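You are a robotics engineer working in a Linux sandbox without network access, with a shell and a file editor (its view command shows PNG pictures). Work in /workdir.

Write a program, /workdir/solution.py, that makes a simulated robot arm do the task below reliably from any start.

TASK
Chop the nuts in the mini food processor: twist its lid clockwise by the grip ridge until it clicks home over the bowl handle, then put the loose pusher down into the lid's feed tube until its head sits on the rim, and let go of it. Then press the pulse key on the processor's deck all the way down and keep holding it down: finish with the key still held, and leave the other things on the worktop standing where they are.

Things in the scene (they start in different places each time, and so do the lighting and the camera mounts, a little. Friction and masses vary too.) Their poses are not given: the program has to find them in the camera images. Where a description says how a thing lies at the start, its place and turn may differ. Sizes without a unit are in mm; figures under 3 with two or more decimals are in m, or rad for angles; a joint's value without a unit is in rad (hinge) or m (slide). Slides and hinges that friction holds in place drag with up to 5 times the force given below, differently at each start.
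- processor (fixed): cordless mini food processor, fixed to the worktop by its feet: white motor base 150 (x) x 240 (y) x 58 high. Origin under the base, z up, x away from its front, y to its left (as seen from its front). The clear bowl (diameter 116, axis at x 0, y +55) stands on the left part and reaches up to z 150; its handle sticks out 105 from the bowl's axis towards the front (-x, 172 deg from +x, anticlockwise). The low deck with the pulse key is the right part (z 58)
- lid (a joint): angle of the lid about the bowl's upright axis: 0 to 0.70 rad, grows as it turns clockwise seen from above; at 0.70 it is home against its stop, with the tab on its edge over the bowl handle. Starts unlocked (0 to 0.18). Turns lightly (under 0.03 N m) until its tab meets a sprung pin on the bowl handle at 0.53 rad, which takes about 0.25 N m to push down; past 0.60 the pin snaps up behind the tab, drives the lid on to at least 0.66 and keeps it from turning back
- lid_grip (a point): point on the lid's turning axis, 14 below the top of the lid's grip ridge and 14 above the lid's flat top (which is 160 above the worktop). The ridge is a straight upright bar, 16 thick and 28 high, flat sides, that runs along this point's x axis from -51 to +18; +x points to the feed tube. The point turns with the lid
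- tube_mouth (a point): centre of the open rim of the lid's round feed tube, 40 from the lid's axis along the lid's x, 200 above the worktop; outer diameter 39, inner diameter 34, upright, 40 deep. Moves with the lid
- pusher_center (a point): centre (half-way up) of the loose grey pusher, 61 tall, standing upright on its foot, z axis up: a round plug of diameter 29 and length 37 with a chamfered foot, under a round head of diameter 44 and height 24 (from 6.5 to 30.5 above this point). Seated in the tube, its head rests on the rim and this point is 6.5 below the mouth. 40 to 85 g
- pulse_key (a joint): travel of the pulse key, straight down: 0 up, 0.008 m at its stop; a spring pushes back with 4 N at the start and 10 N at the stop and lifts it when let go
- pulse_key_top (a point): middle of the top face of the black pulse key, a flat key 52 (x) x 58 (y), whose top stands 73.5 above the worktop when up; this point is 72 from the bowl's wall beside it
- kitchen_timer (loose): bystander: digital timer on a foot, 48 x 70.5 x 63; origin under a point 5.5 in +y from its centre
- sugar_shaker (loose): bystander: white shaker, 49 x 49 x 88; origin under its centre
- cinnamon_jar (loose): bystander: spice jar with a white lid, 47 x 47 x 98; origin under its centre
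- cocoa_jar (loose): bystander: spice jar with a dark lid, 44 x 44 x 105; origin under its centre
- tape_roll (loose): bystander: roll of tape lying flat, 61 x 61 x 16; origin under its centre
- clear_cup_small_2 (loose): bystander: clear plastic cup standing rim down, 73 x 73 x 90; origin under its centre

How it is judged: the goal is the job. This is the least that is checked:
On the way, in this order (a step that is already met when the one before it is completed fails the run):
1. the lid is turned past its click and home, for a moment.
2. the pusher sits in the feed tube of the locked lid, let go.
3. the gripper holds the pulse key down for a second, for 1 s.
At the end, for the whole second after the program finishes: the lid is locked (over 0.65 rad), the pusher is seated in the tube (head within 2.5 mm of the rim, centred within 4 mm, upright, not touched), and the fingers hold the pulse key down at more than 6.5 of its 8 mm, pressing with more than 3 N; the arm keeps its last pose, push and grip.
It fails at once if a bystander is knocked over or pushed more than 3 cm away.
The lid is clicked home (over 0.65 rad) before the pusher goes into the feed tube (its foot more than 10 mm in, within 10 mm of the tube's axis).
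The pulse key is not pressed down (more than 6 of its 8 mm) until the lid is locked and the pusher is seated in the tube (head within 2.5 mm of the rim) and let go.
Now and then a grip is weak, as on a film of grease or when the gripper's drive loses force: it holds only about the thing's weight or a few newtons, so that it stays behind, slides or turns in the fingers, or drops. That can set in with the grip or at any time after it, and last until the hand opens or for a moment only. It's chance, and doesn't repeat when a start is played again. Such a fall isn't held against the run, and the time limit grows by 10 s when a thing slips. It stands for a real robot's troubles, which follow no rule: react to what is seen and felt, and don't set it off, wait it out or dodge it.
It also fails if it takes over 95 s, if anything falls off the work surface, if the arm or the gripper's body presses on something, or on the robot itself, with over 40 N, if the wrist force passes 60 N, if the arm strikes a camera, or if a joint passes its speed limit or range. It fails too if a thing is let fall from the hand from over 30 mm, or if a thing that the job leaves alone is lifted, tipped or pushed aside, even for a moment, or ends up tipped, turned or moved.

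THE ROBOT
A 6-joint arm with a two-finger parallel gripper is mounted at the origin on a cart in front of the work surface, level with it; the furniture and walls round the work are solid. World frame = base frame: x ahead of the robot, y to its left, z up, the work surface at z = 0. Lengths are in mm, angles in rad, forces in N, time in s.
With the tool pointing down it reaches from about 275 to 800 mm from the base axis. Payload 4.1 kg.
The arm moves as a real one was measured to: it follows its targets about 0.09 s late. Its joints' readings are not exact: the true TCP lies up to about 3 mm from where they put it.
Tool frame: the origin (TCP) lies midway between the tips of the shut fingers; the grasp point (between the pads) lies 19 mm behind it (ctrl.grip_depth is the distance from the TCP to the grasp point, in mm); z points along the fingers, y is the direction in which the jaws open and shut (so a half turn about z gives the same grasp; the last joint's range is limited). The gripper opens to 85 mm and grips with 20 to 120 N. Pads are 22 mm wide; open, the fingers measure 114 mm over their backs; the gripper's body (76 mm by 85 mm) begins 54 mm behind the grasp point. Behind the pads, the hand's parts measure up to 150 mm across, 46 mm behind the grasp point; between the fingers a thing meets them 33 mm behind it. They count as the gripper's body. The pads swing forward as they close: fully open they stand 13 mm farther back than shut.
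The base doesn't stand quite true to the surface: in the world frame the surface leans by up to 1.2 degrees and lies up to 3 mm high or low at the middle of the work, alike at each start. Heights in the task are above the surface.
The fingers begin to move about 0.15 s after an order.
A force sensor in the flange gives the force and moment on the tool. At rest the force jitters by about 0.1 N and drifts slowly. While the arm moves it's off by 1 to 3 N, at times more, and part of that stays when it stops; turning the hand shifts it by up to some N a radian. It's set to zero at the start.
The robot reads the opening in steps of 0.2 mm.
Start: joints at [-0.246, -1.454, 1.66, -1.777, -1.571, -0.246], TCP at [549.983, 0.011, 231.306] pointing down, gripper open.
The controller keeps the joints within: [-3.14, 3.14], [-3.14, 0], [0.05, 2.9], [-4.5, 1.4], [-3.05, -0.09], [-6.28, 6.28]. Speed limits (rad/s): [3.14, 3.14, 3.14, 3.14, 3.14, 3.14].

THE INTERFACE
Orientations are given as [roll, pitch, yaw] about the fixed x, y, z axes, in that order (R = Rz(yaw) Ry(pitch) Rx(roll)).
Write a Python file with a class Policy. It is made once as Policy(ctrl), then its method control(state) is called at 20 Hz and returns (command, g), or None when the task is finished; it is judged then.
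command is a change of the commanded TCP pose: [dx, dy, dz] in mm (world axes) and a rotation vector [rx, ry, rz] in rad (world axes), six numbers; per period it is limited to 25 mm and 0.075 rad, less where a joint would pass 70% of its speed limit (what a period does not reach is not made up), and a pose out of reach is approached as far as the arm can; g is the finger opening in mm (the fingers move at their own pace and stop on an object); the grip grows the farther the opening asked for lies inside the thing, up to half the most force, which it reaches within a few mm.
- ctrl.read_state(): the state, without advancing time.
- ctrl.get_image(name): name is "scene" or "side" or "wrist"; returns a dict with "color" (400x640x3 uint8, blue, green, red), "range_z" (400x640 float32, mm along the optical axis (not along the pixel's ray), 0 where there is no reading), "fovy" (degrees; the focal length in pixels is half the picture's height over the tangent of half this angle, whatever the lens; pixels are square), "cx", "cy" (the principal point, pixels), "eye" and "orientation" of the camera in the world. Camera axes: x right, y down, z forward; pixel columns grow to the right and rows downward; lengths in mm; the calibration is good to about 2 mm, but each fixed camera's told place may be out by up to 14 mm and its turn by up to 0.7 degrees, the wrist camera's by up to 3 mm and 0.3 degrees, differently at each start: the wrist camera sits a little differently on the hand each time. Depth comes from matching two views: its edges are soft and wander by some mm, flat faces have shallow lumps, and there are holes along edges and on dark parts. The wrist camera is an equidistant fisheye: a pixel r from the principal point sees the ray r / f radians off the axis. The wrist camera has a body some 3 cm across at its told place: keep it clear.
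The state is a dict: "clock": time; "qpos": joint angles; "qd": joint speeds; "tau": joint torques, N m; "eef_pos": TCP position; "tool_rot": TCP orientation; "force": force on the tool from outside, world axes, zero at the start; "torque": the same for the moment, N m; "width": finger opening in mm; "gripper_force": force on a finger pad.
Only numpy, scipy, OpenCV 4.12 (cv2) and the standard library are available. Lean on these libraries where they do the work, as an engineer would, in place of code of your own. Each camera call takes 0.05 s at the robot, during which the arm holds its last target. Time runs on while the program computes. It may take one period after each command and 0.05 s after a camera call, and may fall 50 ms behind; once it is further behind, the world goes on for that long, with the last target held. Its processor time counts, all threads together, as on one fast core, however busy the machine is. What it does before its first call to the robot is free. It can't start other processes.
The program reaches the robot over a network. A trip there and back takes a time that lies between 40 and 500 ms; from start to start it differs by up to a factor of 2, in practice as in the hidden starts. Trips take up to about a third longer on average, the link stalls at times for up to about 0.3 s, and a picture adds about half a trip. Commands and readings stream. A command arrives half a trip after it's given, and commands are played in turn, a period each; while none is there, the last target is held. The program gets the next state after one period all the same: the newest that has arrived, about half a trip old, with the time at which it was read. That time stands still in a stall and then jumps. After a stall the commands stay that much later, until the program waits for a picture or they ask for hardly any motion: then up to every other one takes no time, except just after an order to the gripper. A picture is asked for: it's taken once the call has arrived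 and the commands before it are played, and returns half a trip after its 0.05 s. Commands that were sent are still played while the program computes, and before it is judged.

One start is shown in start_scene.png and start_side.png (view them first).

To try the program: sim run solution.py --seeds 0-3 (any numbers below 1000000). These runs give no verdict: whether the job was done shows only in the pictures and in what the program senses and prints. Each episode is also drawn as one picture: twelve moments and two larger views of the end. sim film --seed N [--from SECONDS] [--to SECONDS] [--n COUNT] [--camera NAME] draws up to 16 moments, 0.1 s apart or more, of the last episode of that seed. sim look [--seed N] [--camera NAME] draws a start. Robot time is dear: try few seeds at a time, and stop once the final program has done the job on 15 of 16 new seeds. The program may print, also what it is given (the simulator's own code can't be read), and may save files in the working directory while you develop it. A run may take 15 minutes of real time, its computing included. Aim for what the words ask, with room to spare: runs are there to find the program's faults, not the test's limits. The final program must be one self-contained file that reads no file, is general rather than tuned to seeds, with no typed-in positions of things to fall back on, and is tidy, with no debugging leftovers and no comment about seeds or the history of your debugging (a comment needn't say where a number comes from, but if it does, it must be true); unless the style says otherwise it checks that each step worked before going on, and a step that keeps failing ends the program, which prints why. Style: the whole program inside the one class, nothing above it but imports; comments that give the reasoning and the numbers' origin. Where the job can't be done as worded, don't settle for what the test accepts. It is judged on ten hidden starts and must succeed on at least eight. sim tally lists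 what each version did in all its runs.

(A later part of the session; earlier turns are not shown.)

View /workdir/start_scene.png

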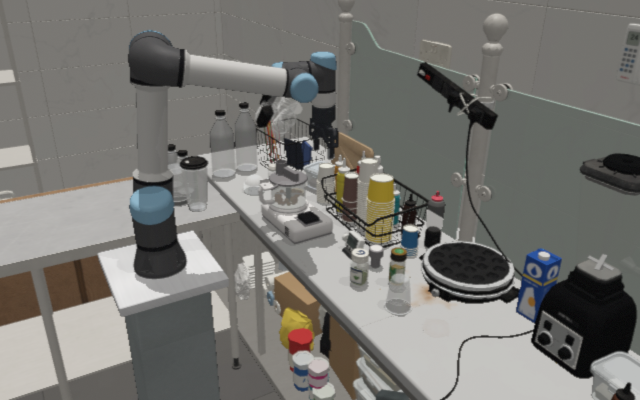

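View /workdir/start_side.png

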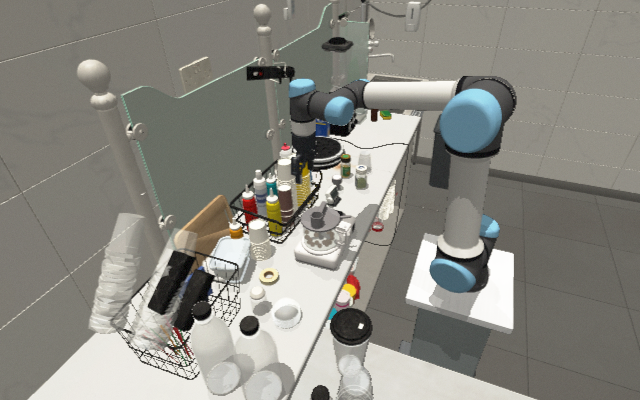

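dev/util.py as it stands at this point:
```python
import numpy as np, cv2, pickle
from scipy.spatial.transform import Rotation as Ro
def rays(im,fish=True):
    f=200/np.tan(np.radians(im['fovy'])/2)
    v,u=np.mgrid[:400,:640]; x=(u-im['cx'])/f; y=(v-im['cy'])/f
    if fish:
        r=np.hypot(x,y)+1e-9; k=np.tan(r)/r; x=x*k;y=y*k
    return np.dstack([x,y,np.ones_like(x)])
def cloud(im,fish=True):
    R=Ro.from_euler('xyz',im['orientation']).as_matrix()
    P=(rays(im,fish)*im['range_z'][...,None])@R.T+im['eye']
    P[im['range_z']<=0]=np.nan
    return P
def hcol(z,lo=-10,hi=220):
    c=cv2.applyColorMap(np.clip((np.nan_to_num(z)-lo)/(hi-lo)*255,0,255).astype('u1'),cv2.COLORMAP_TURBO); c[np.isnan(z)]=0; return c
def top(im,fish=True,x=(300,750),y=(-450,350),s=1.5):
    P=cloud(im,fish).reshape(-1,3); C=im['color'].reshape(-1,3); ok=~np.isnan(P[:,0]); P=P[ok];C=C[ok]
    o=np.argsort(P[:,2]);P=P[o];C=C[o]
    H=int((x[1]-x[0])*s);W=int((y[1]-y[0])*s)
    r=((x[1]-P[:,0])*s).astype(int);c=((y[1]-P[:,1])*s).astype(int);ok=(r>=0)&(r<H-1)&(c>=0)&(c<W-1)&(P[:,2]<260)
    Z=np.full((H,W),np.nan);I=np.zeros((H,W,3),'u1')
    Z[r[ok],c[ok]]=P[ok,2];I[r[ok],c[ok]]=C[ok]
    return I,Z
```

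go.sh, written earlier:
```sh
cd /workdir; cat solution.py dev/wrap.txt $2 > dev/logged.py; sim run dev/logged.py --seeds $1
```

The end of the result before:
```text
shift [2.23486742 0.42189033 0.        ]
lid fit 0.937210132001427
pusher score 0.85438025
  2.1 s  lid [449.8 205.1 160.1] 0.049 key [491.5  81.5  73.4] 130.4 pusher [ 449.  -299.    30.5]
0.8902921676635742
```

```bash
cd /workdir; sh dev/go.sh 1
```

```text
seed 1: ran (38.4 s, 0.14 s of it while the program computed)
  peaks (forces smoothed over 0.04 s; joint_speed as a share of its limit): {'wrist_N': 25.74, 'joint_speed': 0.56}
  printed:
    TAG 80a73
    shift [2.17226828 0.43278251 0.        ]
    lid fit 0.9422047805922226
    pusher score 0.8692002
      1.7 s  lid [450.  204.8 160. ] 0.046 key [491.5  82.   73.5] 129.7 pusher [ 451.  -299.    30.5]
    lid fit 0.9589895988112928
      3.8 s  lid [452.3 205.2 159.5] at 0.040 rad
      9.6 s  turned to 0.718 torque 0.60
    lid fit 0.9585294117647059
     12.0 s  lid [452.5 204.9 159.4] at 0.684 rad
     16.1 s  pusher [ 448.1 -299.1   31.6] [-0.007  0.006  1.   ] 0.94
     19.2 s  held [ 0.   0.  -0.6] -> [ 0.2 -0.2 -0.1] [-0.002 -0.     1.   ] 0.97
     23.6 s  held [ 0.2 -0.1 -0.1] [0.001 0.    1.   ] 0.98
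    lid fit 0.9532710280373832
    (array([452.56157451, 205.37807653, 159.44051696]), np.float64(1.3701293903351541)) [452.47732417 204.93108476 159.41222035] 1.3692703616758544
     27.1 s  seat True [ 0.   0.  -1.6]
     28.9 s  seated [ 0.2  0.2 -6.2] [-0.002  0.005  1.   ] 0.87
     30.3 s  key [492.7  81.2  73.2] lid 0.690
     37.0 s  key [ 0.    0.   -8.95] [-16.07989206   0.20918713  23.55196839]
    Done
seed 1 drawn, picture: /workdir/pics/film_3_1.png
1 run
```

View /workdir/pics/film_3_1.png

```bash
cd /workdir/dev; cat > tr.py <<'E'
from util import *
import sys
pics,tr=pickle.load(open('../data/%s.pkl'%sys.argv[1],'rb'))
a,b=float(sys.argv[2]),float(sys.argv[3]); k=int(sys.argv[4]) if len(sys.argv)>4 else 1
np.set_printoptions(suppress=True,precision=2,linewidth=200,floatmode='fixed')
for t in tr[::k]:
    s=t['st']
    if a<=s['clock']<=b:
        B=Ro.from_quat(t['lean']).inv(); p=B.apply(s['eef_pos']-t['origin']); R=B*Ro.from_euler('xyz',s['tool_rot'])
        print('%.2f'%s['clock'],t['where'][-1:],t['pos'],p-t['pos'],'yaw %.3f %.3f'%(Ro.from_quat(t['rot']).as_euler('xyz')[2],R.as_euler('xyz')[2]),'F',s['force'],'M',s['torque'],'g %.0f w %.1f gf %.1f'%(t['g'],s['width'],s['gripper_force']))
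E
python3 tr.py 80a73 5.2 10.6 2; echo; python3 tr.py 80a73 17.3 19.2 2;echo; python3 tr.py 80a73 25.6 27.8 2; echo; python3 tr.py 80a73 32.4 37 2
```

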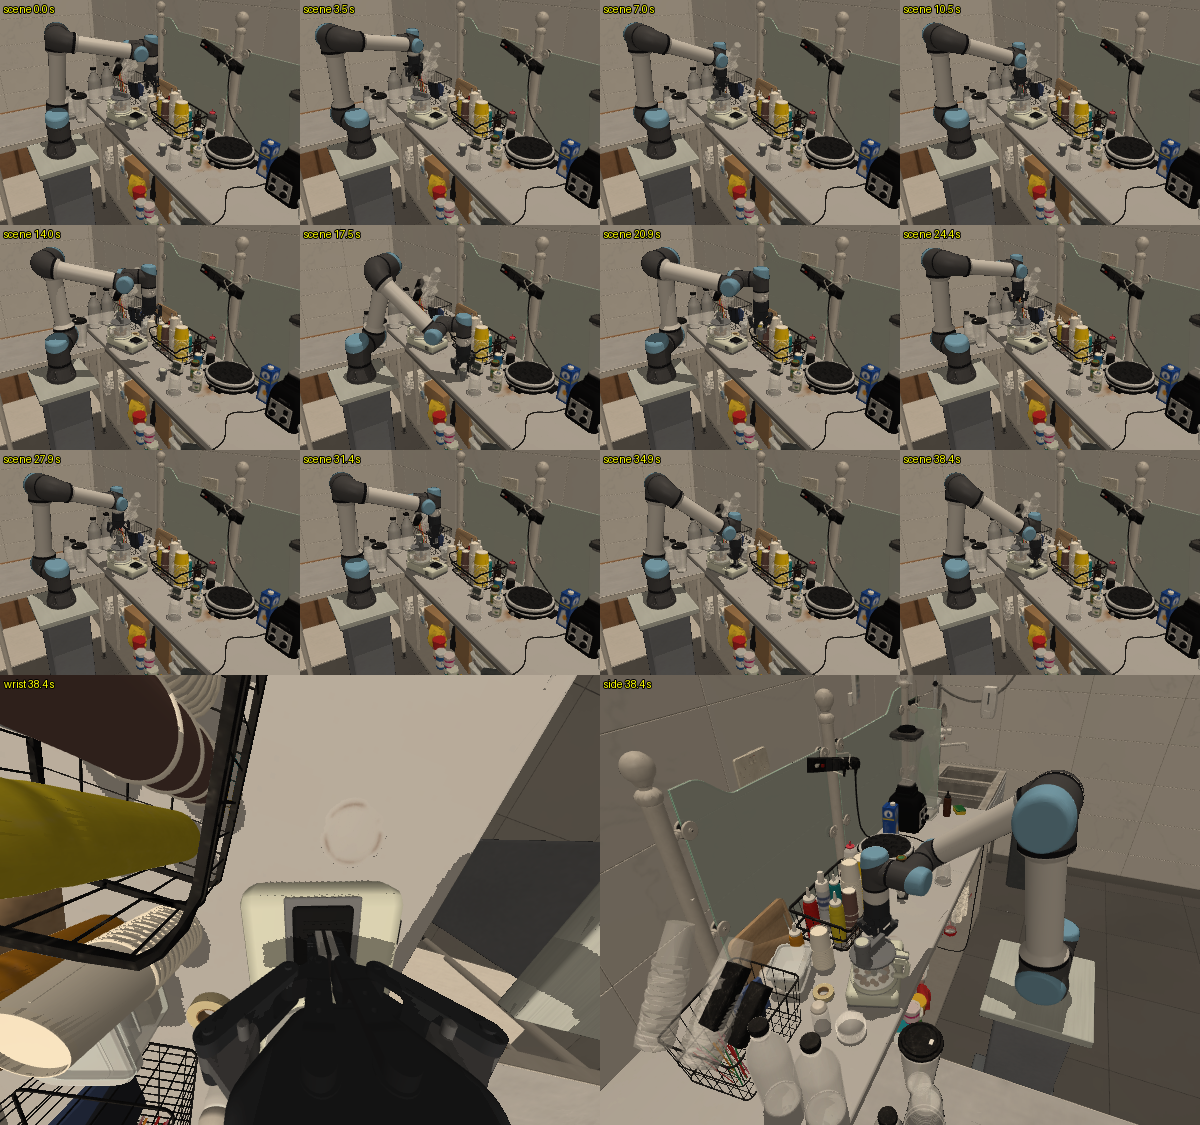

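```text
5.28 ['_wait'] [456.54 196.14 166.46] [0.00 0.01 2.75] yaw -1.128 -1.128 F [-3.13  0.30 -0.10] M [ 0.02 -0.01 -0.07] g 40 w 40.0 gf 0.0
5.37 ['_wait'] [456.54 196.14 166.46] [-0.12 -0.02  0.15] yaw -1.128 -1.128 F [-3.77  0.32  0.50] M [ 0.03  0.03 -0.07] g 40 w 40.0 gf 0.0
5.47 ['_wait'] [456.54 196.14 166.46] [-0.03  0.01 -0.03] yaw -1.128 -1.128 F [-4.02  0.16  0.58] M [ 0.02  0.02 -0.07] g 20 w 40.0 gf 0.0
5.58 ['_wait'] [456.54 196.14 166.46] [-0.02  0.02 -0.00] yaw -1.128 -1.128 F [-3.95 -0.03  0.73] M [ 0.01  0.02 -0.06] g 20 w 40.0 gf 0.0
5.68 ['_wait'] [456.54 196.14 166.46] [-0.01  0.01  0.00] yaw -1.128 -1.128 F [-3.89  0.04  0.72] M [ 0.02  0.01 -0.07] g 20 w 40.0 gf 0.0
5.78 ['_wait'] [456.54 196.14 166.46] [0.01 0.02 0.02] yaw -1.128 -1.128 F [-3.73  0.07  0.54] M [ 0.02 -0.00 -0.07] g 20 w 27.9 gf 0.0
5.86 ['_wait'] [456.54 196.14 166.46] [0.01 0.02 0.02] yaw -1.128 -1.128 F [-3.80  0.06  0.53] M [ 0.03  0.01 -0.07] g 20 w 20.2 gf 0.0
5.97 ['_twist'] [456.54 196.14 166.46] [0.00 0.01 0.02] yaw -1.128 -1.128 F [-4.01  0.18  0.76] M [ 0.02  0.01 -0.08] g 8 w 20.1 gf 0.0
6.08 ['_twist'] [456.54 196.14 166.46] [ 0.01 -0.00  0.02] yaw -1.128 -1.128 F [-4.02  0.09  0.88] M [ 0.02  0.02 -0.05] g 8 w 20.1 gf 0.0
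6.17 ['_twist'] [456.54 196.14 166.46] [-0.02 -0.01 -0.01] yaw -1.128 -1.128 F [-4.08  0.11  0.71] M [ 0.01  0.01 -0.05] g 8 w 20.1 gf 0.0
6.28 ['_twist'] [456.45 196.12 166.46] [-0.11 -0.11  0.18] yaw -1.128 -1.128 F [-10.15  -2.47   6.17] M [-0.73  1.59 -0.02] g 8 w 14.8 gf 60.6
6.36 ['_twist'] [456.39 196.11 166.46] [-0.07 -0.10  0.17] yaw -1.128 -1.128 F [-9.94 -2.36  6.71] M [-0.71  1.57 -0.00] g 8 w 14.8 gf 60.7
6.48 ['_twist'] [456.35 196.11 166.46] [-0.05 -0.12  0.18] yaw -1.128 -1.128 F [-8.86 -2.08  6.00] M [-0.60  1.31 -0.02] g 8 w 14.8 gf 60.6
6.58 ['_twist'] [456.32 196.11 166.46] [-0.03 -0.12  0.17] yaw -1.128 -1.128 F [-8.63 -1.84  5.89] M [-0.58  1.16 -0.01] g 8 w 14.8 gf 60.5
6.67 ['_twist'] [456.29 196.11 166.46] [-0.01 -0.10  0.19] yaw -1.128 -1.128 F [-7.71 -1.93  5.24] M [-0.54  1.02 -0.03] g 8 w 14.8 gf 60.4
6.78 ['_twist'] [455.95 195.98 166.46] [0.32 0.02 0.18] yaw -1.163 -1.128 F [-7.32 -1.84  5.14] M [-0.51  0.89 -0.02] g 8 w 14.8 gf 60.4
6.88 ['_twist'] [455.60 195.85 166.46] [0.64 0.14 0.19] yaw -1.198 -1.129 F [-7.01 -1.36  4.99] M [-0.50  0.84 -0.02] g 8 w 14.8 gf 60.4
6.96 ['_twist'] [455.26 195.74 166.46] [0.85 0.19 0.18] yaw -1.233 -1.144 F [-6.61 -1.30  5.12] M [-0.54  0.75  0.00] g 8 w 14.8 gf 60.3
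7.08 ['_twist'] [454.93 195.64 166.46] [0.82 0.14 0.19] yaw -1.268 -1.185 F [-6.07 -2.19  4.41] M [-0.50  0.61 -0.01] g 8 w 14.8 gf 60.3
7.18 ['_twist'] [454.58 195.55 166.46] [0.83 0.11 0.18] yaw -1.303 -1.220 F [-6.61 -1.73  3.37] M [-0.49  0.54 -0.03] g 8 w 14.8 gf 60.3
7.28 ['_twist'] [454.24 195.47 166.46] [0.85 0.08 0.19] yaw -1.338 -1.255 F [-5.90 -2.07  3.70] M [-0.50  0.47 -0.04] g 8 w 14.8 gf 60.2
7.38 ['_twist'] [453.90 195.41 166.46] [0.87 0.05 0.20] yaw -1.373 -1.290 F [-5.86 -2.06  3.99] M [-0.49  0.40 -0.03] g 8 w 14.8 gf 60.2
7.48 ['_twist'] [453.55 195.36 166.46] [ 0.89 -0.00  0.19] yaw -1.408 -1.325 F [-5.95 -1.18  3.69] M [-0.48  0.35 -0.03] g 8 w 14.8 gf 60.2
7.58 ['_twist'] [453.20 195.32 166.46] [ 0.95 -0.03  0.19] yaw -1.443 -1.357 F [-5.63 -1.44  3.73] M [-0.49  0.30 -0.04] g 8 w 14.8 gf 60.2
7.68 ['_twist'] [452.86 195.29 166.46] [ 0.91 -0.06  0.20] yaw -1.478 -1.395 F [-4.83 -1.96  3.59] M [-0.50  0.24 -0.03] g 8 w 14.8 gf 60.2
7.78 ['_twist'] [452.51 195.28 166.46] [ 0.93 -0.09  0.20] yaw -1.513 -1.430 F [-5.00 -1.80  3.75] M [-0.49  0.20 -0.03] g 8 w 14.8 gf 60.2
7.88 ['_twist'] [452.16 195.27 166.46] [ 0.93 -0.10  0.19] yaw -1.548 -1.465 F [-4.95 -1.34  3.01] M [-0.48  0.19 -0.06] g 8 w 14.8 gf 60.2
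7.97 ['_twist'] [451.82 195.28 166.46] [ 0.95 -0.10  0.20] yaw -1.583 -1.497 F [-4.43 -1.26  3.42] M [-0.46  0.17 -0.05] g 8 w 14.8 gf 60.2
8.08 ['_twist'] [451.47 195.30 166.46] [ 0.94 -0.15  0.22] yaw -1.618 -1.535 F [-5.34 -0.50  3.59] M [-0.41  0.16 -0.05] g 8 w 14.8 gf 60.2
8.18 ['_twist'] [451.13 195.34 166.46] [ 0.97 -0.19  0.21] yaw -1.653 -1.567 F [-4.91 -0.35  3.52] M [-0.43  0.14 -0.05] g 8 w 14.8 gf 60.2
8.28 ['_twist'] [450.90 195.37 166.46] [ 0.85 -0.20  0.19] yaw -1.675 -1.602 F [-5.98 -0.68  2.91] M [-0.44  0.11 -0.05] g 8 w 14.8 gf 60.2
8.38 ['_twist'] [450.80 195.38 166.46] [ 0.68 -0.20  0.23] yaw -1.685 -1.637 F [-4.78 -0.81  3.63] M [-0.47 -0.04  0.11] g 8 w 14.8 gf 60.2
8.47 ['_twist'] [450.71 195.39 166.46] [ 0.47 -0.18  0.22] yaw -1.695 -1.667 F [-4.62 -0.22  2.64] M [-0.44 -0.01 -0.03] g 8 w 14.8 gf 60.2
8.58 ['_twist'] [450.61 195.41 166.46] [ 0.41 -0.18  0.23] yaw -1.705 -1.681 F [-4.97 -0.13  2.88] M [-0.44  0.00 -0.09] g 8 w 14.8 gf 60.2
8.68 ['_twist'] [450.51 195.43 166.46] [ 0.41 -0.18  0.22] yaw -1.715 -1.692 F [-5.09 -0.18  3.01] M [-0.44  0.02 -0.13] g 8 w 14.8 gf 60.2
8.77 ['_twist'] [450.41 195.44 166.46] [ 0.43 -0.19  0.22] yaw -1.725 -1.700 F [-4.75 -0.07  3.14] M [-0.43  0.03 -0.16] g 8 w 14.8 gf 60.2
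8.88 ['_twist'] [450.32 195.46 166.46] [ 0.41 -0.19  0.24] yaw -1.735 -1.712 F [-5.44 -0.07  3.42] M [-0.44  0.06 -0.18] g 8 w 14.8 gf 60.2
8.98 ['_twist'] [450.22 195.48 166.46] [ 0.40 -0.19  0.21] yaw -1.745 -1.722 F [-5.56  0.31  2.93] M [-0.40  0.05 -0.24] g 8 w 14.8 gf 60.2
9.08 ['_twist'] [450.12 195.50 166.46] [ 0.39 -0.19  0.21] yaw -1.755 -1.732 F [-5.03 -0.26  2.93] M [-0.43  0.06 -0.28] g 8 w 14.8 gf 60.2
9.18 ['_twist'] [450.03 195.53 166.46] [ 0.38 -0.22  0.20] yaw -1.765 -1.742 F [-4.80 -0.71  2.83] M [-0.51 -0.04 -0.06] g 8 w 14.8 gf 60.2
9.28 ['_twist'] [449.93 195.55 166.46] [ 0.40 -0.22  0.21] yaw -1.775 -1.751 F [-5.32 -0.12  2.39] M [-0.51 -0.01 -0.07] g 8 w 14.8 gf 60.2
9.38 ['_twist'] [449.83 195.57 166.46] [ 0.39 -0.23  0.19] yaw -1.785 -1.762 F [-5.68 -0.31  2.62] M [-0.52 -0.03 -0.09] g 8 w 14.8 gf 60.2
9.48 ['_twist'] [449.74 195.60 166.46] [ 0.40 -0.22  0.20] yaw -1.795 -1.772 F [-4.94 -0.34  2.58] M [-0.51 -0.05 -0.05] g 8 w 14.8 gf 60.2
9.58 ['_twist'] [449.64 195.62 166.46] [ 0.44 -0.24  0.21] yaw -1.805 -1.782 F [-4.27 -0.23  2.31] M [-0.59 -0.27  0.30] g 8 w 14.8 gf 60.2
9.69 ['_wait'] [449.64 195.62 166.46] [ 0.39 -0.24  0.20] yaw -1.805 -1.792 F [-2.42 -0.49  1.94] M [-0.69 -0.55  0.81] g 8 w 14.8 gf 61.0
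9.78 ['_wait'] [449.64 195.62 166.46] [ 0.34 -0.20  0.21] yaw -1.805 -1.800 F [-2.67 -0.84  1.84] M [-0.75 -0.76  1.06] g 8 w 14.8 gf 62.5
9.88 ['_wait'] [449.64 195.62 166.46] [ 0.35 -0.22  0.24] yaw -1.805 -1.804 F [-2.37 -1.12  1.47] M [-0.76 -0.81  1.17] g 40 w 14.8 gf 63.7
9.97 ['_wait'] [449.64 195.62 166.46] [ 0.34 -0.22  0.22] yaw -1.805 -1.804 F [-2.51 -1.18  1.33] M [-0.77 -0.81  1.20] g 40 w 14.8 gf 63.9
10.08 ['_wait'] [449.64 195.62 166.46] [ 0.35 -0.22  0.22] yaw -1.805 -1.805 F [-2.33 -1.18  1.58] M [-0.77 -0.81  1.21] g 40 w 14.8 gf 63.9
10.18 ['_wait'] [449.64 195.62 166.46] [ 0.02 -0.01 -0.01] yaw -1.805 -1.805 F [-5.32  2.05  0.78] M [ 0.05  0.02 -0.10] g 40 w 26.9 gf 0.0
10.28 ['_wait'] [449.64 195.62 166.46] [ 0.01 -0.01  0.01] yaw -1.805 -1.805 F [-5.30  1.81  0.29] M [ 0.03  0.02 -0.10] g 40 w 39.4 gf 0.0
10.38 ['_wait'] [449.64 195.62 166.46] [-0.01  0.01 -0.01] yaw -1.805 -1.805 F [-5.17  1.76  0.55] M [ 0.04  0.04 -0.09] g 40 w 40.0 gf 0.0
10.47 ['_move'] [449.64 195.62 170.82] [-0.02  0.02 -4.37] yaw -1.805 -1.805 F [-5.36  1.80  0.44] M [ 0.03  0.04 -0.09] g 40 w 40.0 gf 0.0
10.58 ['_move'] [449.64 195.62 182.53] [ -0.02   0.00 -16.03] yaw -1.805 -1.805 F [-5.15  1.69  0.29] M [ 0.02  0.01 -0.09] g 40 w 40.0 gf 0.0

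17.38 ['_wait'] [ 448.14 -299.12   31.00] [-0.00 -0.01  9.08] yaw -1.571 -1.571 F [-4.81  1.15 -0.58] M [ 0.05  0.02 -0.08] g 62 w 62.1 gf 0.0
17.48 ['_wait'] [ 448.14 -299.12   31.00] [-0.00 -0.00  2.62] yaw -1.571 -1.571 F [-4.44  1.26 -0.70] M [ 0.03  0.01 -0.08] g 62 w 62.1 gf 0.0
17.58 ['_wait'] [ 448.14 -299.12   31.00] [-0.11  0.11  0.05] yaw -1.571 -1.571 F [-4.74  1.21  0.00] M [ 0.02  0.03 -0.08] g 30 w 62.1 gf 0.0
17.68 ['_wait'] [ 448.14 -299.12   31.00] [-0.03  0.02 -0.05] yaw -1.571 -1.571 F [-5.33  1.30  0.03] M [ 0.03  0.02 -0.10] g 30 w 62.1 gf 0.0
17.78 ['_wait'] [ 448.14 -299.12   31.00] [-0.01  0.01 -0.01] yaw -1.571 -1.571 F [-4.85  1.61  0.19] M [ 0.03  0.03 -0.08] g 30 w 62.1 gf 0.0
17.88 ['_wait'] [ 448.14 -299.12   31.00] [-0.00  0.00  0.01] yaw -1.571 -1.571 F [-4.98  1.34  0.41] M [ 0.02  0.02 -0.09] g 30 w 48.8 gf 0.0
17.98 ['_wait'] [ 448.14 -299.12   31.00] [ 0.16 -0.21  0.34] yaw -1.571 -1.571 F [-5.81  1.81  4.82] M [ 0.07  0.12 -0.09] g 30 w 42.3 gf 60.2
18.08 ['_wait'] [ 448.14 -299.12   31.00] [ 0.17 -0.20  0.33] yaw -1.571 -1.571 F [-5.60  1.57  4.84] M [ 0.06  0.13 -0.08] g 30 w 42.3 gf 60.2
18.18 ['_wait'] [ 448.14 -299.12   31.00] [ 0.18 -0.23  0.37] yaw -1.571 -1.571 F [-5.81  1.52  4.75] M [ 0.07  0.12 -0.11] g 30 w 42.3 gf 60.2
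18.28 ['_wait'] [ 448.14 -299.12   31.00] [ 0.18 -0.21  0.35] yaw -1.571 -1.571 F [-5.76  1.61  5.21] M [ 0.06  0.12 -0.09] g 30 w 42.3 gf 60.2
18.38 ['_wait'] [ 448.14 -299.12   31.00] [ 0.17 -0.19  0.32] yaw -1.571 -1.571 F [-5.94  2.05  4.93] M [ 0.06  0.13 -0.09] g 30 w 42.3 gf 60.2
18.48 ['_move'] [ 448.14 -299.12   34.75] [ 0.18 -0.20 -3.42] yaw -1.571 -1.571 F [-5.86  1.65  4.83] M [ 0.07  0.11 -0.09] g 30 w 42.3 gf 60.2
18.57 ['_move'] [ 448.14 -299.12   42.25] [  0.17  -0.20 -10.90] yaw -1.571 -1.571 F [-5.49  1.71  4.09] M [ 0.03  0.05 -0.09] g 30 w 42.3 gf 60.2
18.68 ['_move'] [ 448.14 -299.12   46.00] [ -0.11   0.13 -13.25] yaw -1.571 -1.571 F [-4.79  0.87 -1.21] M [ 0.04  0.03 -0.08] g 30 w 42.3 gf 60.7
18.76 ['_wait'] [ 448.14 -299.12   46.00] [-0.11  0.15 -8.42] yaw -1.571 -1.571 F [-4.59  0.70 -0.80] M [ 0.02  0.01 -0.07] g 30 w 42.3 gf 60.7
18.89 ['_wait'] [ 448.14 -299.12   46.00] [ 0.09 -0.07 -0.91] yaw -1.571 -1.571 F [-5.15  0.60  0.40] M [ 0.02  0.02 -0.08] g 30 w 42.3 gf 60.7
18.98 ['_move'] [ 448.14 -299.12   47.04] [ 0.05 -0.01 -1.05] yaw -1.571 -1.571 F [-4.83  0.38 -0.46] M [ 0.02  0.01 -0.10] g 30 w 42.3 gf 60.7

25.68 ['_advance'] [460.41 244.38 202.83] [-0.03  0.01  4.68] yaw -1.772 -1.772 F [-4.81  1.93 -0.35] M [ 0.03  0.02 -0.09] g 30 w 42.3 gf 60.7
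25.78 ['_advance'] [460.41 244.38 200.83] [-0.03  0.01  4.69] yaw -1.772 -1.772 F [-4.95  2.07  0.03] M [ 0.03  0.02 -0.06] g 30 w 42.3 gf 60.7
25.88 ['_advance'] [460.41 244.38 198.83] [-0.03  0.01  4.70] yaw -1.772 -1.772 F [-5.29  2.19 -0.44] M [ 0.04  0.04 -0.08] g 30 w 42.3 gf 60.7
25.98 ['_advance'] [460.41 244.38 197.53] [-0.02  0.02  3.99] yaw -1.772 -1.772 F [-4.78  1.80 -0.16] M [ 0.03  0.02 -0.10] g 30 w 42.3 gf 60.7
26.07 ['_advance'] [460.41 244.38 196.93] [-0.03  0.01  2.92] yaw -1.772 -1.772 F [-4.79  1.22 -0.29] M [ 0.05  0.01 -0.08] g 30 w 42.3 gf 60.7
26.18 ['_advance'] [460.41 244.38 196.33] [-0.06  0.00  1.50] yaw -1.772 -1.772 F [-5.56  1.91 -0.81] M [ 0.05  0.02 -0.09] g 30 w 42.3 gf 60.7
26.28 ['_advance'] [460.41 244.38 195.73] [-0.03 -0.00  1.38] yaw -1.772 -1.772 F [-5.34  1.78 -0.52] M [ 0.03  0.03 -0.10] g 30 w 42.3 gf 60.7
26.38 ['_advance'] [460.41 244.38 195.13] [-0.04  0.01  1.36] yaw -1.772 -1.772 F [-5.39  1.87 -0.33] M [ 0.04  0.04 -0.08] g 30 w 42.3 gf 60.7
26.49 ['_advance'] [460.41 244.38 194.53] [-0.03  0.01  1.33] yaw -1.772 -1.772 F [-5.34  1.60 -0.83] M [ 0.04  0.03 -0.10] g 30 w 42.3 gf 60.7
26.59 ['_advance'] [460.41 244.38 193.93] [-0.04  0.02  1.33] yaw -1.772 -1.772 F [-5.43  1.82 -0.60] M [ 0.05  0.03 -0.10] g 30 w 42.3 gf 60.7
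26.68 ['_advance'] [460.41 244.38 193.33] [-0.03  0.01  1.44] yaw -1.772 -1.772 F [-5.25  1.36 -0.14] M [ 0.03  0.01 -0.09] g 30 w 42.3 gf 60.7
26.78 ['_advance'] [460.41 244.38 192.73] [-0.03  0.00  1.38] yaw -1.772 -1.772 F [-5.27  1.58 -0.14] M [ 0.04  0.03 -0.09] g 30 w 42.3 gf 60.7
26.80 ['_advance'] [460.41 244.38 192.13] [-0.03  0.00  1.88] yaw -1.772 -1.772 F [-5.49  1.12  0.08] M [ 0.03  0.02 -0.11] g 30 w 42.3 gf 60.7
26.98 ['_advance'] [460.41 244.38 191.53] [-0.00  0.02  1.59] yaw -1.772 -1.772 F [-5.81  1.37  1.79] M [ 0.02  0.14 -0.10] g 30 w 42.3 gf 60.8
27.09 ['_wait'] [460.41 244.38 191.23] [0.07 0.04 1.79] yaw -1.772 -1.772 F [-6.43  1.48  4.52] M [ 0.02  0.35 -0.11] g 85 w 42.3 gf 61.1
27.18 ['_wait'] [460.41 244.38 191.23] [0.19 0.11 1.64] yaw -1.772 -1.772 F [-7.94  1.04 10.03] M [-0.02  0.78 -0.12] g 85 w 42.3 gf 61.7
27.28 ['_wait'] [460.41 244.38 191.23] [0.34 0.18 1.47] yaw -1.772 -1.772 F [-9.37  0.89 15.69] M [-0.07  1.18 -0.14] g 85 w 42.3 gf 62.2
27.38 ['_wait'] [460.41 244.38 191.23] [0.44 0.23 1.38] yaw -1.772 -1.772 F [-10.21   0.99  19.08] M [-0.16  1.53 -0.15] g 85 w 42.3 gf 62.5
27.49 ['_wait'] [460.41 244.38 191.23] [0.23 0.09 0.80] yaw -1.772 -1.772 F [-5.64  1.12 -0.41] M [ 0.03  0.04 -0.09] g 85 w 48.3 gf 0.0
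27.58 ['_wait'] [460.41 244.38 191.23] [-0.02  0.02  0.09] yaw -1.772 -1.772 F [-5.61  1.55  0.05] M [ 0.03  0.03 -0.09] g 85 w 61.5 gf 0.0
27.68 ['_wait'] [460.41 244.38 191.23] [-0.01  0.01  0.00] yaw -1.772 -1.772 F [-5.36  1.35  0.02] M [ 0.05  0.03 -0.09] g 85 w 74.5 gf 0.0
27.78 ['_wait'] [460.41 244.38 191.23] [-0.01  0.01 -0.00] yaw -1.772 -1.772 F [-5.50  1.70  0.15] M [ 0.03  0.02 -0.08] g 85 w 84.8 gf 0.0

32.48 ['_advance'] [492.68  81.20  84.65] [ 0.00 -0.00  0.60] yaw -1.263 -1.263 F [-4.25  0.18  0.63] M [ 0.01  0.02 -0.07] g 0 w 0.0 gf 0.0
32.59 ['_advance'] [492.68  81.20  83.47] [0.00 0.00 1.78] yaw -1.263 -1.263 F [-4.52  0.11  0.39] M [ 0.02  0.01 -0.08] g 0 w 0.0 gf 0.0
32.69 ['_advance'] [492.68  81.20  82.28] [0.04 0.00 2.71] yaw -1.263 -1.263 F [-4.59 -0.09  0.90] M [ 0.01  0.03 -0.08] g 0 w 0.0 gf 0.0
32.77 ['_advance'] [492.68  81.20  81.10] [0.01 0.01 3.01] yaw -1.263 -1.263 F [-4.91  0.56  0.68] M [ 0.02  0.03 -0.08] g 0 w 0.0 gf 0.0
32.87 ['_advance'] [492.68  81.20  79.91] [0.01 0.00 3.12] yaw -1.263 -1.263 F [-4.02  0.40  0.63] M [ 0.03  0.04 -0.07] g 0 w 0.0 gf 0.0
32.99 ['_advance'] [492.68  81.20  78.73] [0.01 0.01 2.81] yaw -1.263 -1.263 F [-4.62  0.43  1.00] M [ 0.00  0.02 -0.07] g 0 w 0.0 gf 0.0
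33.09 ['_advance'] [492.68  81.20  77.54] [-0.00  0.01  2.81] yaw -1.263 -1.263 F [-4.77 -0.15  0.43] M [ 0.02  0.01 -0.06] g 0 w 0.0 gf 0.0
33.20 ['_advance'] [492.68  81.20  76.36] [-0.01  0.01  2.71] yaw -1.263 -1.263 F [-4.48 -0.03  0.94] M [ 0.04  0.02 -0.07] g 0 w 0.0 gf 0.0
33.29 ['_advance'] [492.68  81.20  75.17] [-0.00  0.01  2.80] yaw -1.263 -1.263 F [-4.31  0.06  0.91] M [ 0.01  0.02 -0.06] g 0 w 0.0 gf 0.0
33.39 ['_advance'] [492.68  81.20  73.99] [-0.00  0.01  2.81] yaw -1.263 -1.263 F [-4.17 -0.28  0.41] M [ 0.01  0.01 -0.07] g 0 w 0.0 gf 0.0
33.49 ['_advance'] [492.68  81.20  72.80] [0.01 0.02 2.82] yaw -1.263 -1.263 F [-4.83  0.43  0.32] M [ 0.03  0.01 -0.08] g 0 w 0.0 gf 0.0
33.59 ['_advance'] [492.68  81.20  71.62] [-0.01  0.03  2.81] yaw -1.263 -1.263 F [-4.96  0.44  0.42] M [ 0.02  0.02 -0.08] g 0 w 0.0 gf 0.0
33.69 ['_advance'] [492.68  81.20  70.43] [0.03 0.00 2.86] yaw -1.263 -1.263 F [-6.11  0.48  4.08] M [ 0.02  0.51 -0.08] g 0 w 0.0 gf 1.8
33.79 ['_advance'] [492.68  81.20  69.25] [0.03 0.01 2.97] yaw -1.263 -1.263 F [-6.28  0.38  4.84] M [ 0.01  0.63 -0.08] g 0 w 0.0 gf 2.2
33.89 ['_advance'] [492.68  81.20  68.95] [0.06 0.01 2.15] yaw -1.263 -1.263 F [-6.99  0.26  5.48] M [ 0.03  0.75 -0.10] g 0 w 0.0 gf 2.7
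33.99 ['_advance'] [492.68  81.20  68.65] [0.08 0.01 1.31] yaw -1.263 -1.263 F [-6.64 -0.27  6.48] M [ 0.00  0.81 -0.08] g 0 w 0.0 gf 3.1
34.09 ['_advance'] [492.68  81.20  68.35] [ 0.06 -0.00  1.00] yaw -1.263 -1.263 F [-7.19 -0.03  6.87] M [ 0.03  0.89 -0.08] g 0 w 0.0 gf 3.3
34.20 ['_advance'] [492.68  81.20  68.05] [ 0.06 -0.01  0.95] yaw -1.263 -1.263 F [-7.55  0.21  7.04] M [ 0.01  0.95 -0.09] g 0 w 0.0 gf 3.4
34.29 ['_advance'] [492.68  81.20  67.75] [ 0.07 -0.01  1.01] yaw -1.263 -1.263 F [-7.49  0.08  7.61] M [ 0.02  0.98 -0.07] g 0 w 0.0 gf 3.5
34.39 ['_advance'] [492.68  81.20  67.45] [0.07 0.01 1.02] yaw -1.263 -1.263 F [-7.89  0.06  7.78] M [ 0.01  1.01 -0.08] g 0 w 0.0 gf 3.6
34.49 ['_advance'] [492.68  81.20  67.15] [0.07 0.01 1.01] yaw -1.263 -1.263 F [-8.10 -0.05  8.00] M [-0.01  1.06 -0.08] g 0 w 0.0 gf 3.7
34.58 ['_advance'] [492.68  81.20  66.85] [0.06 0.02 1.04] yaw -1.263 -1.263 F [-8.03  0.08  8.69] M [-0.00  1.07 -0.07] g 0 w 0.0 gf 3.8
34.69 ['_advance'] [492.68  81.20  66.55] [ 0.08 -0.01  1.04] yaw -1.263 -1.263 F [-8.26  0.18  8.66] M [-0.01  1.10 -0.10] g 0 w 0.0 gf 3.9
34.78 ['_advance'] [492.68  81.20  66.25] [ 0.08 -0.00  1.07] yaw -1.263 -1.263 F [-8.28  0.03  8.53] M [ 0.00  1.13 -0.09] g 0 w 0.0 gf 4.0
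34.89 ['_advance'] [492.68  81.20  65.95] [0.07 0.00 1.05] yaw -1.263 -1.263 F [-8.27  0.02  8.84] M [ 0.01  1.18 -0.09] g 0 w 0.0 gf 4.2
34.99 ['_advance'] [492.68  81.20  65.65] [ 0.07 -0.01  1.05] yaw -1.263 -1.263 F [-8.37 -0.10  9.34] M [-0.00  1.17 -0.09] g 0 w 0.0 gf 4.3
35.09 ['_advance'] [492.68  81.20  65.35] [0.08 0.00 1.06] yaw -1.263 -1.263 F [-8.56  0.21  9.48] M [-0.01  1.23 -0.10] g 0 w 0.0 gf 4.4
35.18 ['_advance'] [492.68  81.20  65.05] [ 0.08 -0.01  1.10] yaw -1.263 -1.263 F [-8.78  0.17  9.89] M [ 0.00  1.25 -0.10] g 0 w 0.0 gf 4.5
35.29 ['_advance'] [492.68  81.20  64.75] [ 0.09 -0.02  1.09] yaw -1.263 -1.263 F [-8.96  0.47  9.80] M [-0.00  1.28 -0.10] g 0 w 0.0 gf 4.6
35.39 ['_advance'] [492.68  81.20  64.45] [ 0.11 -0.01  1.11] yaw -1.263 -1.263 F [-9.01  0.36  9.99] M [-0.00  1.32 -0.11] g 0 w 0.0 gf 4.7
35.48 ['_wait'] [492.68  81.20  64.30] [ 0.11 -0.00  1.05] yaw -1.263 -1.263 F [-11.35   0.46  15.15] M [ 0.03  1.94 -0.14] g 0 w 0.0 gf 7.2
35.59 ['_wait'] [492.68  81.20  64.30] [ 0.19 -0.00  0.98] yaw -1.263 -1.263 F [-14.53   0.53  20.89] M [ 0.04  2.78 -0.12] g 0 w 0.0 gf 10.1
35.69 ['_wait'] [492.68  81.20  64.30] [ 0.22 -0.00  0.94] yaw -1.263 -1.263 F [-16.19   0.76  23.93] M [ 0.04  3.24 -0.14] g 0 w 0.0 gf 11.6
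35.79 ['_wait'] [492.68  81.20  64.30] [ 0.21 -0.01  0.93] yaw -1.263 -1.263 F [-16.14   0.46  23.75] M [ 0.03  3.22 -0.14] g 0 w 0.0 gf 11.4
35.90 ['_wait'] [492.68  81.20  64.30] [ 0.21 -0.01  0.92] yaw -1.263 -1.263 F [-16.00   0.77  23.75] M [ 0.02  3.22 -0.15] g 0 w 0.0 gf 11.4
35.99 ['_wait'] [492.68  81.20  64.30] [0.22 0.00 0.95] yaw -1.263 -1.263 F [-16.03   0.48  23.75] M [ 0.02  3.21 -0.14] g 0 w 0.0 gf 11.4
36.09 ['_wait'] [492.68  81.20  64.30] [0.20 0.00 0.94] yaw -1.263 -1.263 F [-15.94   0.62  23.40] M [ 0.03  3.21 -0.13] g 0 w 0.0 gf 11.4
36.19 ['_wait'] [492.68  81.20  64.30] [0.21 0.01 0.94] yaw -1.263 -1.263 F [-16.11   0.71  23.86] M [ 0.02  3.21 -0.15] g 0 w 0.0 gf 11.4
36.29 ['_wait'] [492.68  81.20  64.30] [0.21 0.01 0.94] yaw -1.263 -1.263 F [-16.07   0.86  23.92] M [ 0.02  3.22 -0.14] g 0 w 0.0 gf 11.4
36.39 ['_wait'] [492.68  81.20  64.30] [0.20 0.01 0.95] yaw -1.263 -1.263 F [-16.01   0.53  23.66] M [ 0.00  3.20 -0.14] g 0 w 0.0 gf 11.4
36.48 ['_wait'] [492.68  81.20  64.30] [ 0.23 -0.01  0.96] yaw -1.263 -1.263 F [-16.14   0.73  23.47] M [ 0.02  3.23 -0.15] g 0 w 0.0 gf 11.4
36.58 ['_wait'] [492.68  81.20  64.30] [ 0.22 -0.01  0.95] yaw -1.263 -1.263 F [-15.93   0.56  23.67] M [ 0.02  3.20 -0.15] g 0 w 0.0 gf 11.4
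36.67 ['_wait'] [492.68  81.20  64.30] [ 0.22 -0.00  0.96] yaw -1.263 -1.263 F [-16.00   0.66  23.69] M [ 0.00  3.20 -0.15] g 0 w 0.0 gf 11.4
36.78 ['_wait'] [492.68  81.20  64.30] [0.21 0.00 0.94] yaw -1.263 -1.263 F [-16.08   0.60  23.80] M [ 0.02  3.22 -0.15] g 0 w 0.0 gf 11.4
36.89 ['_wait'] [492.68  81.20  64.30] [ 0.21 -0.00  0.95] yaw -1.263 -1.263 F [-16.15   0.65  23.65] M [ 0.03  3.22 -0.15] g 0 w 0.0 gf 11.4
36.99 ['_job'] [492.68  81.20  64.30] [ 0.24 -0.01  0.96] yaw -1.263 -1.263 F [-16.04   0.63  23.57] M [ 0.02  3.22 -0.15] g 0 w 0.0 gf 11.4
```

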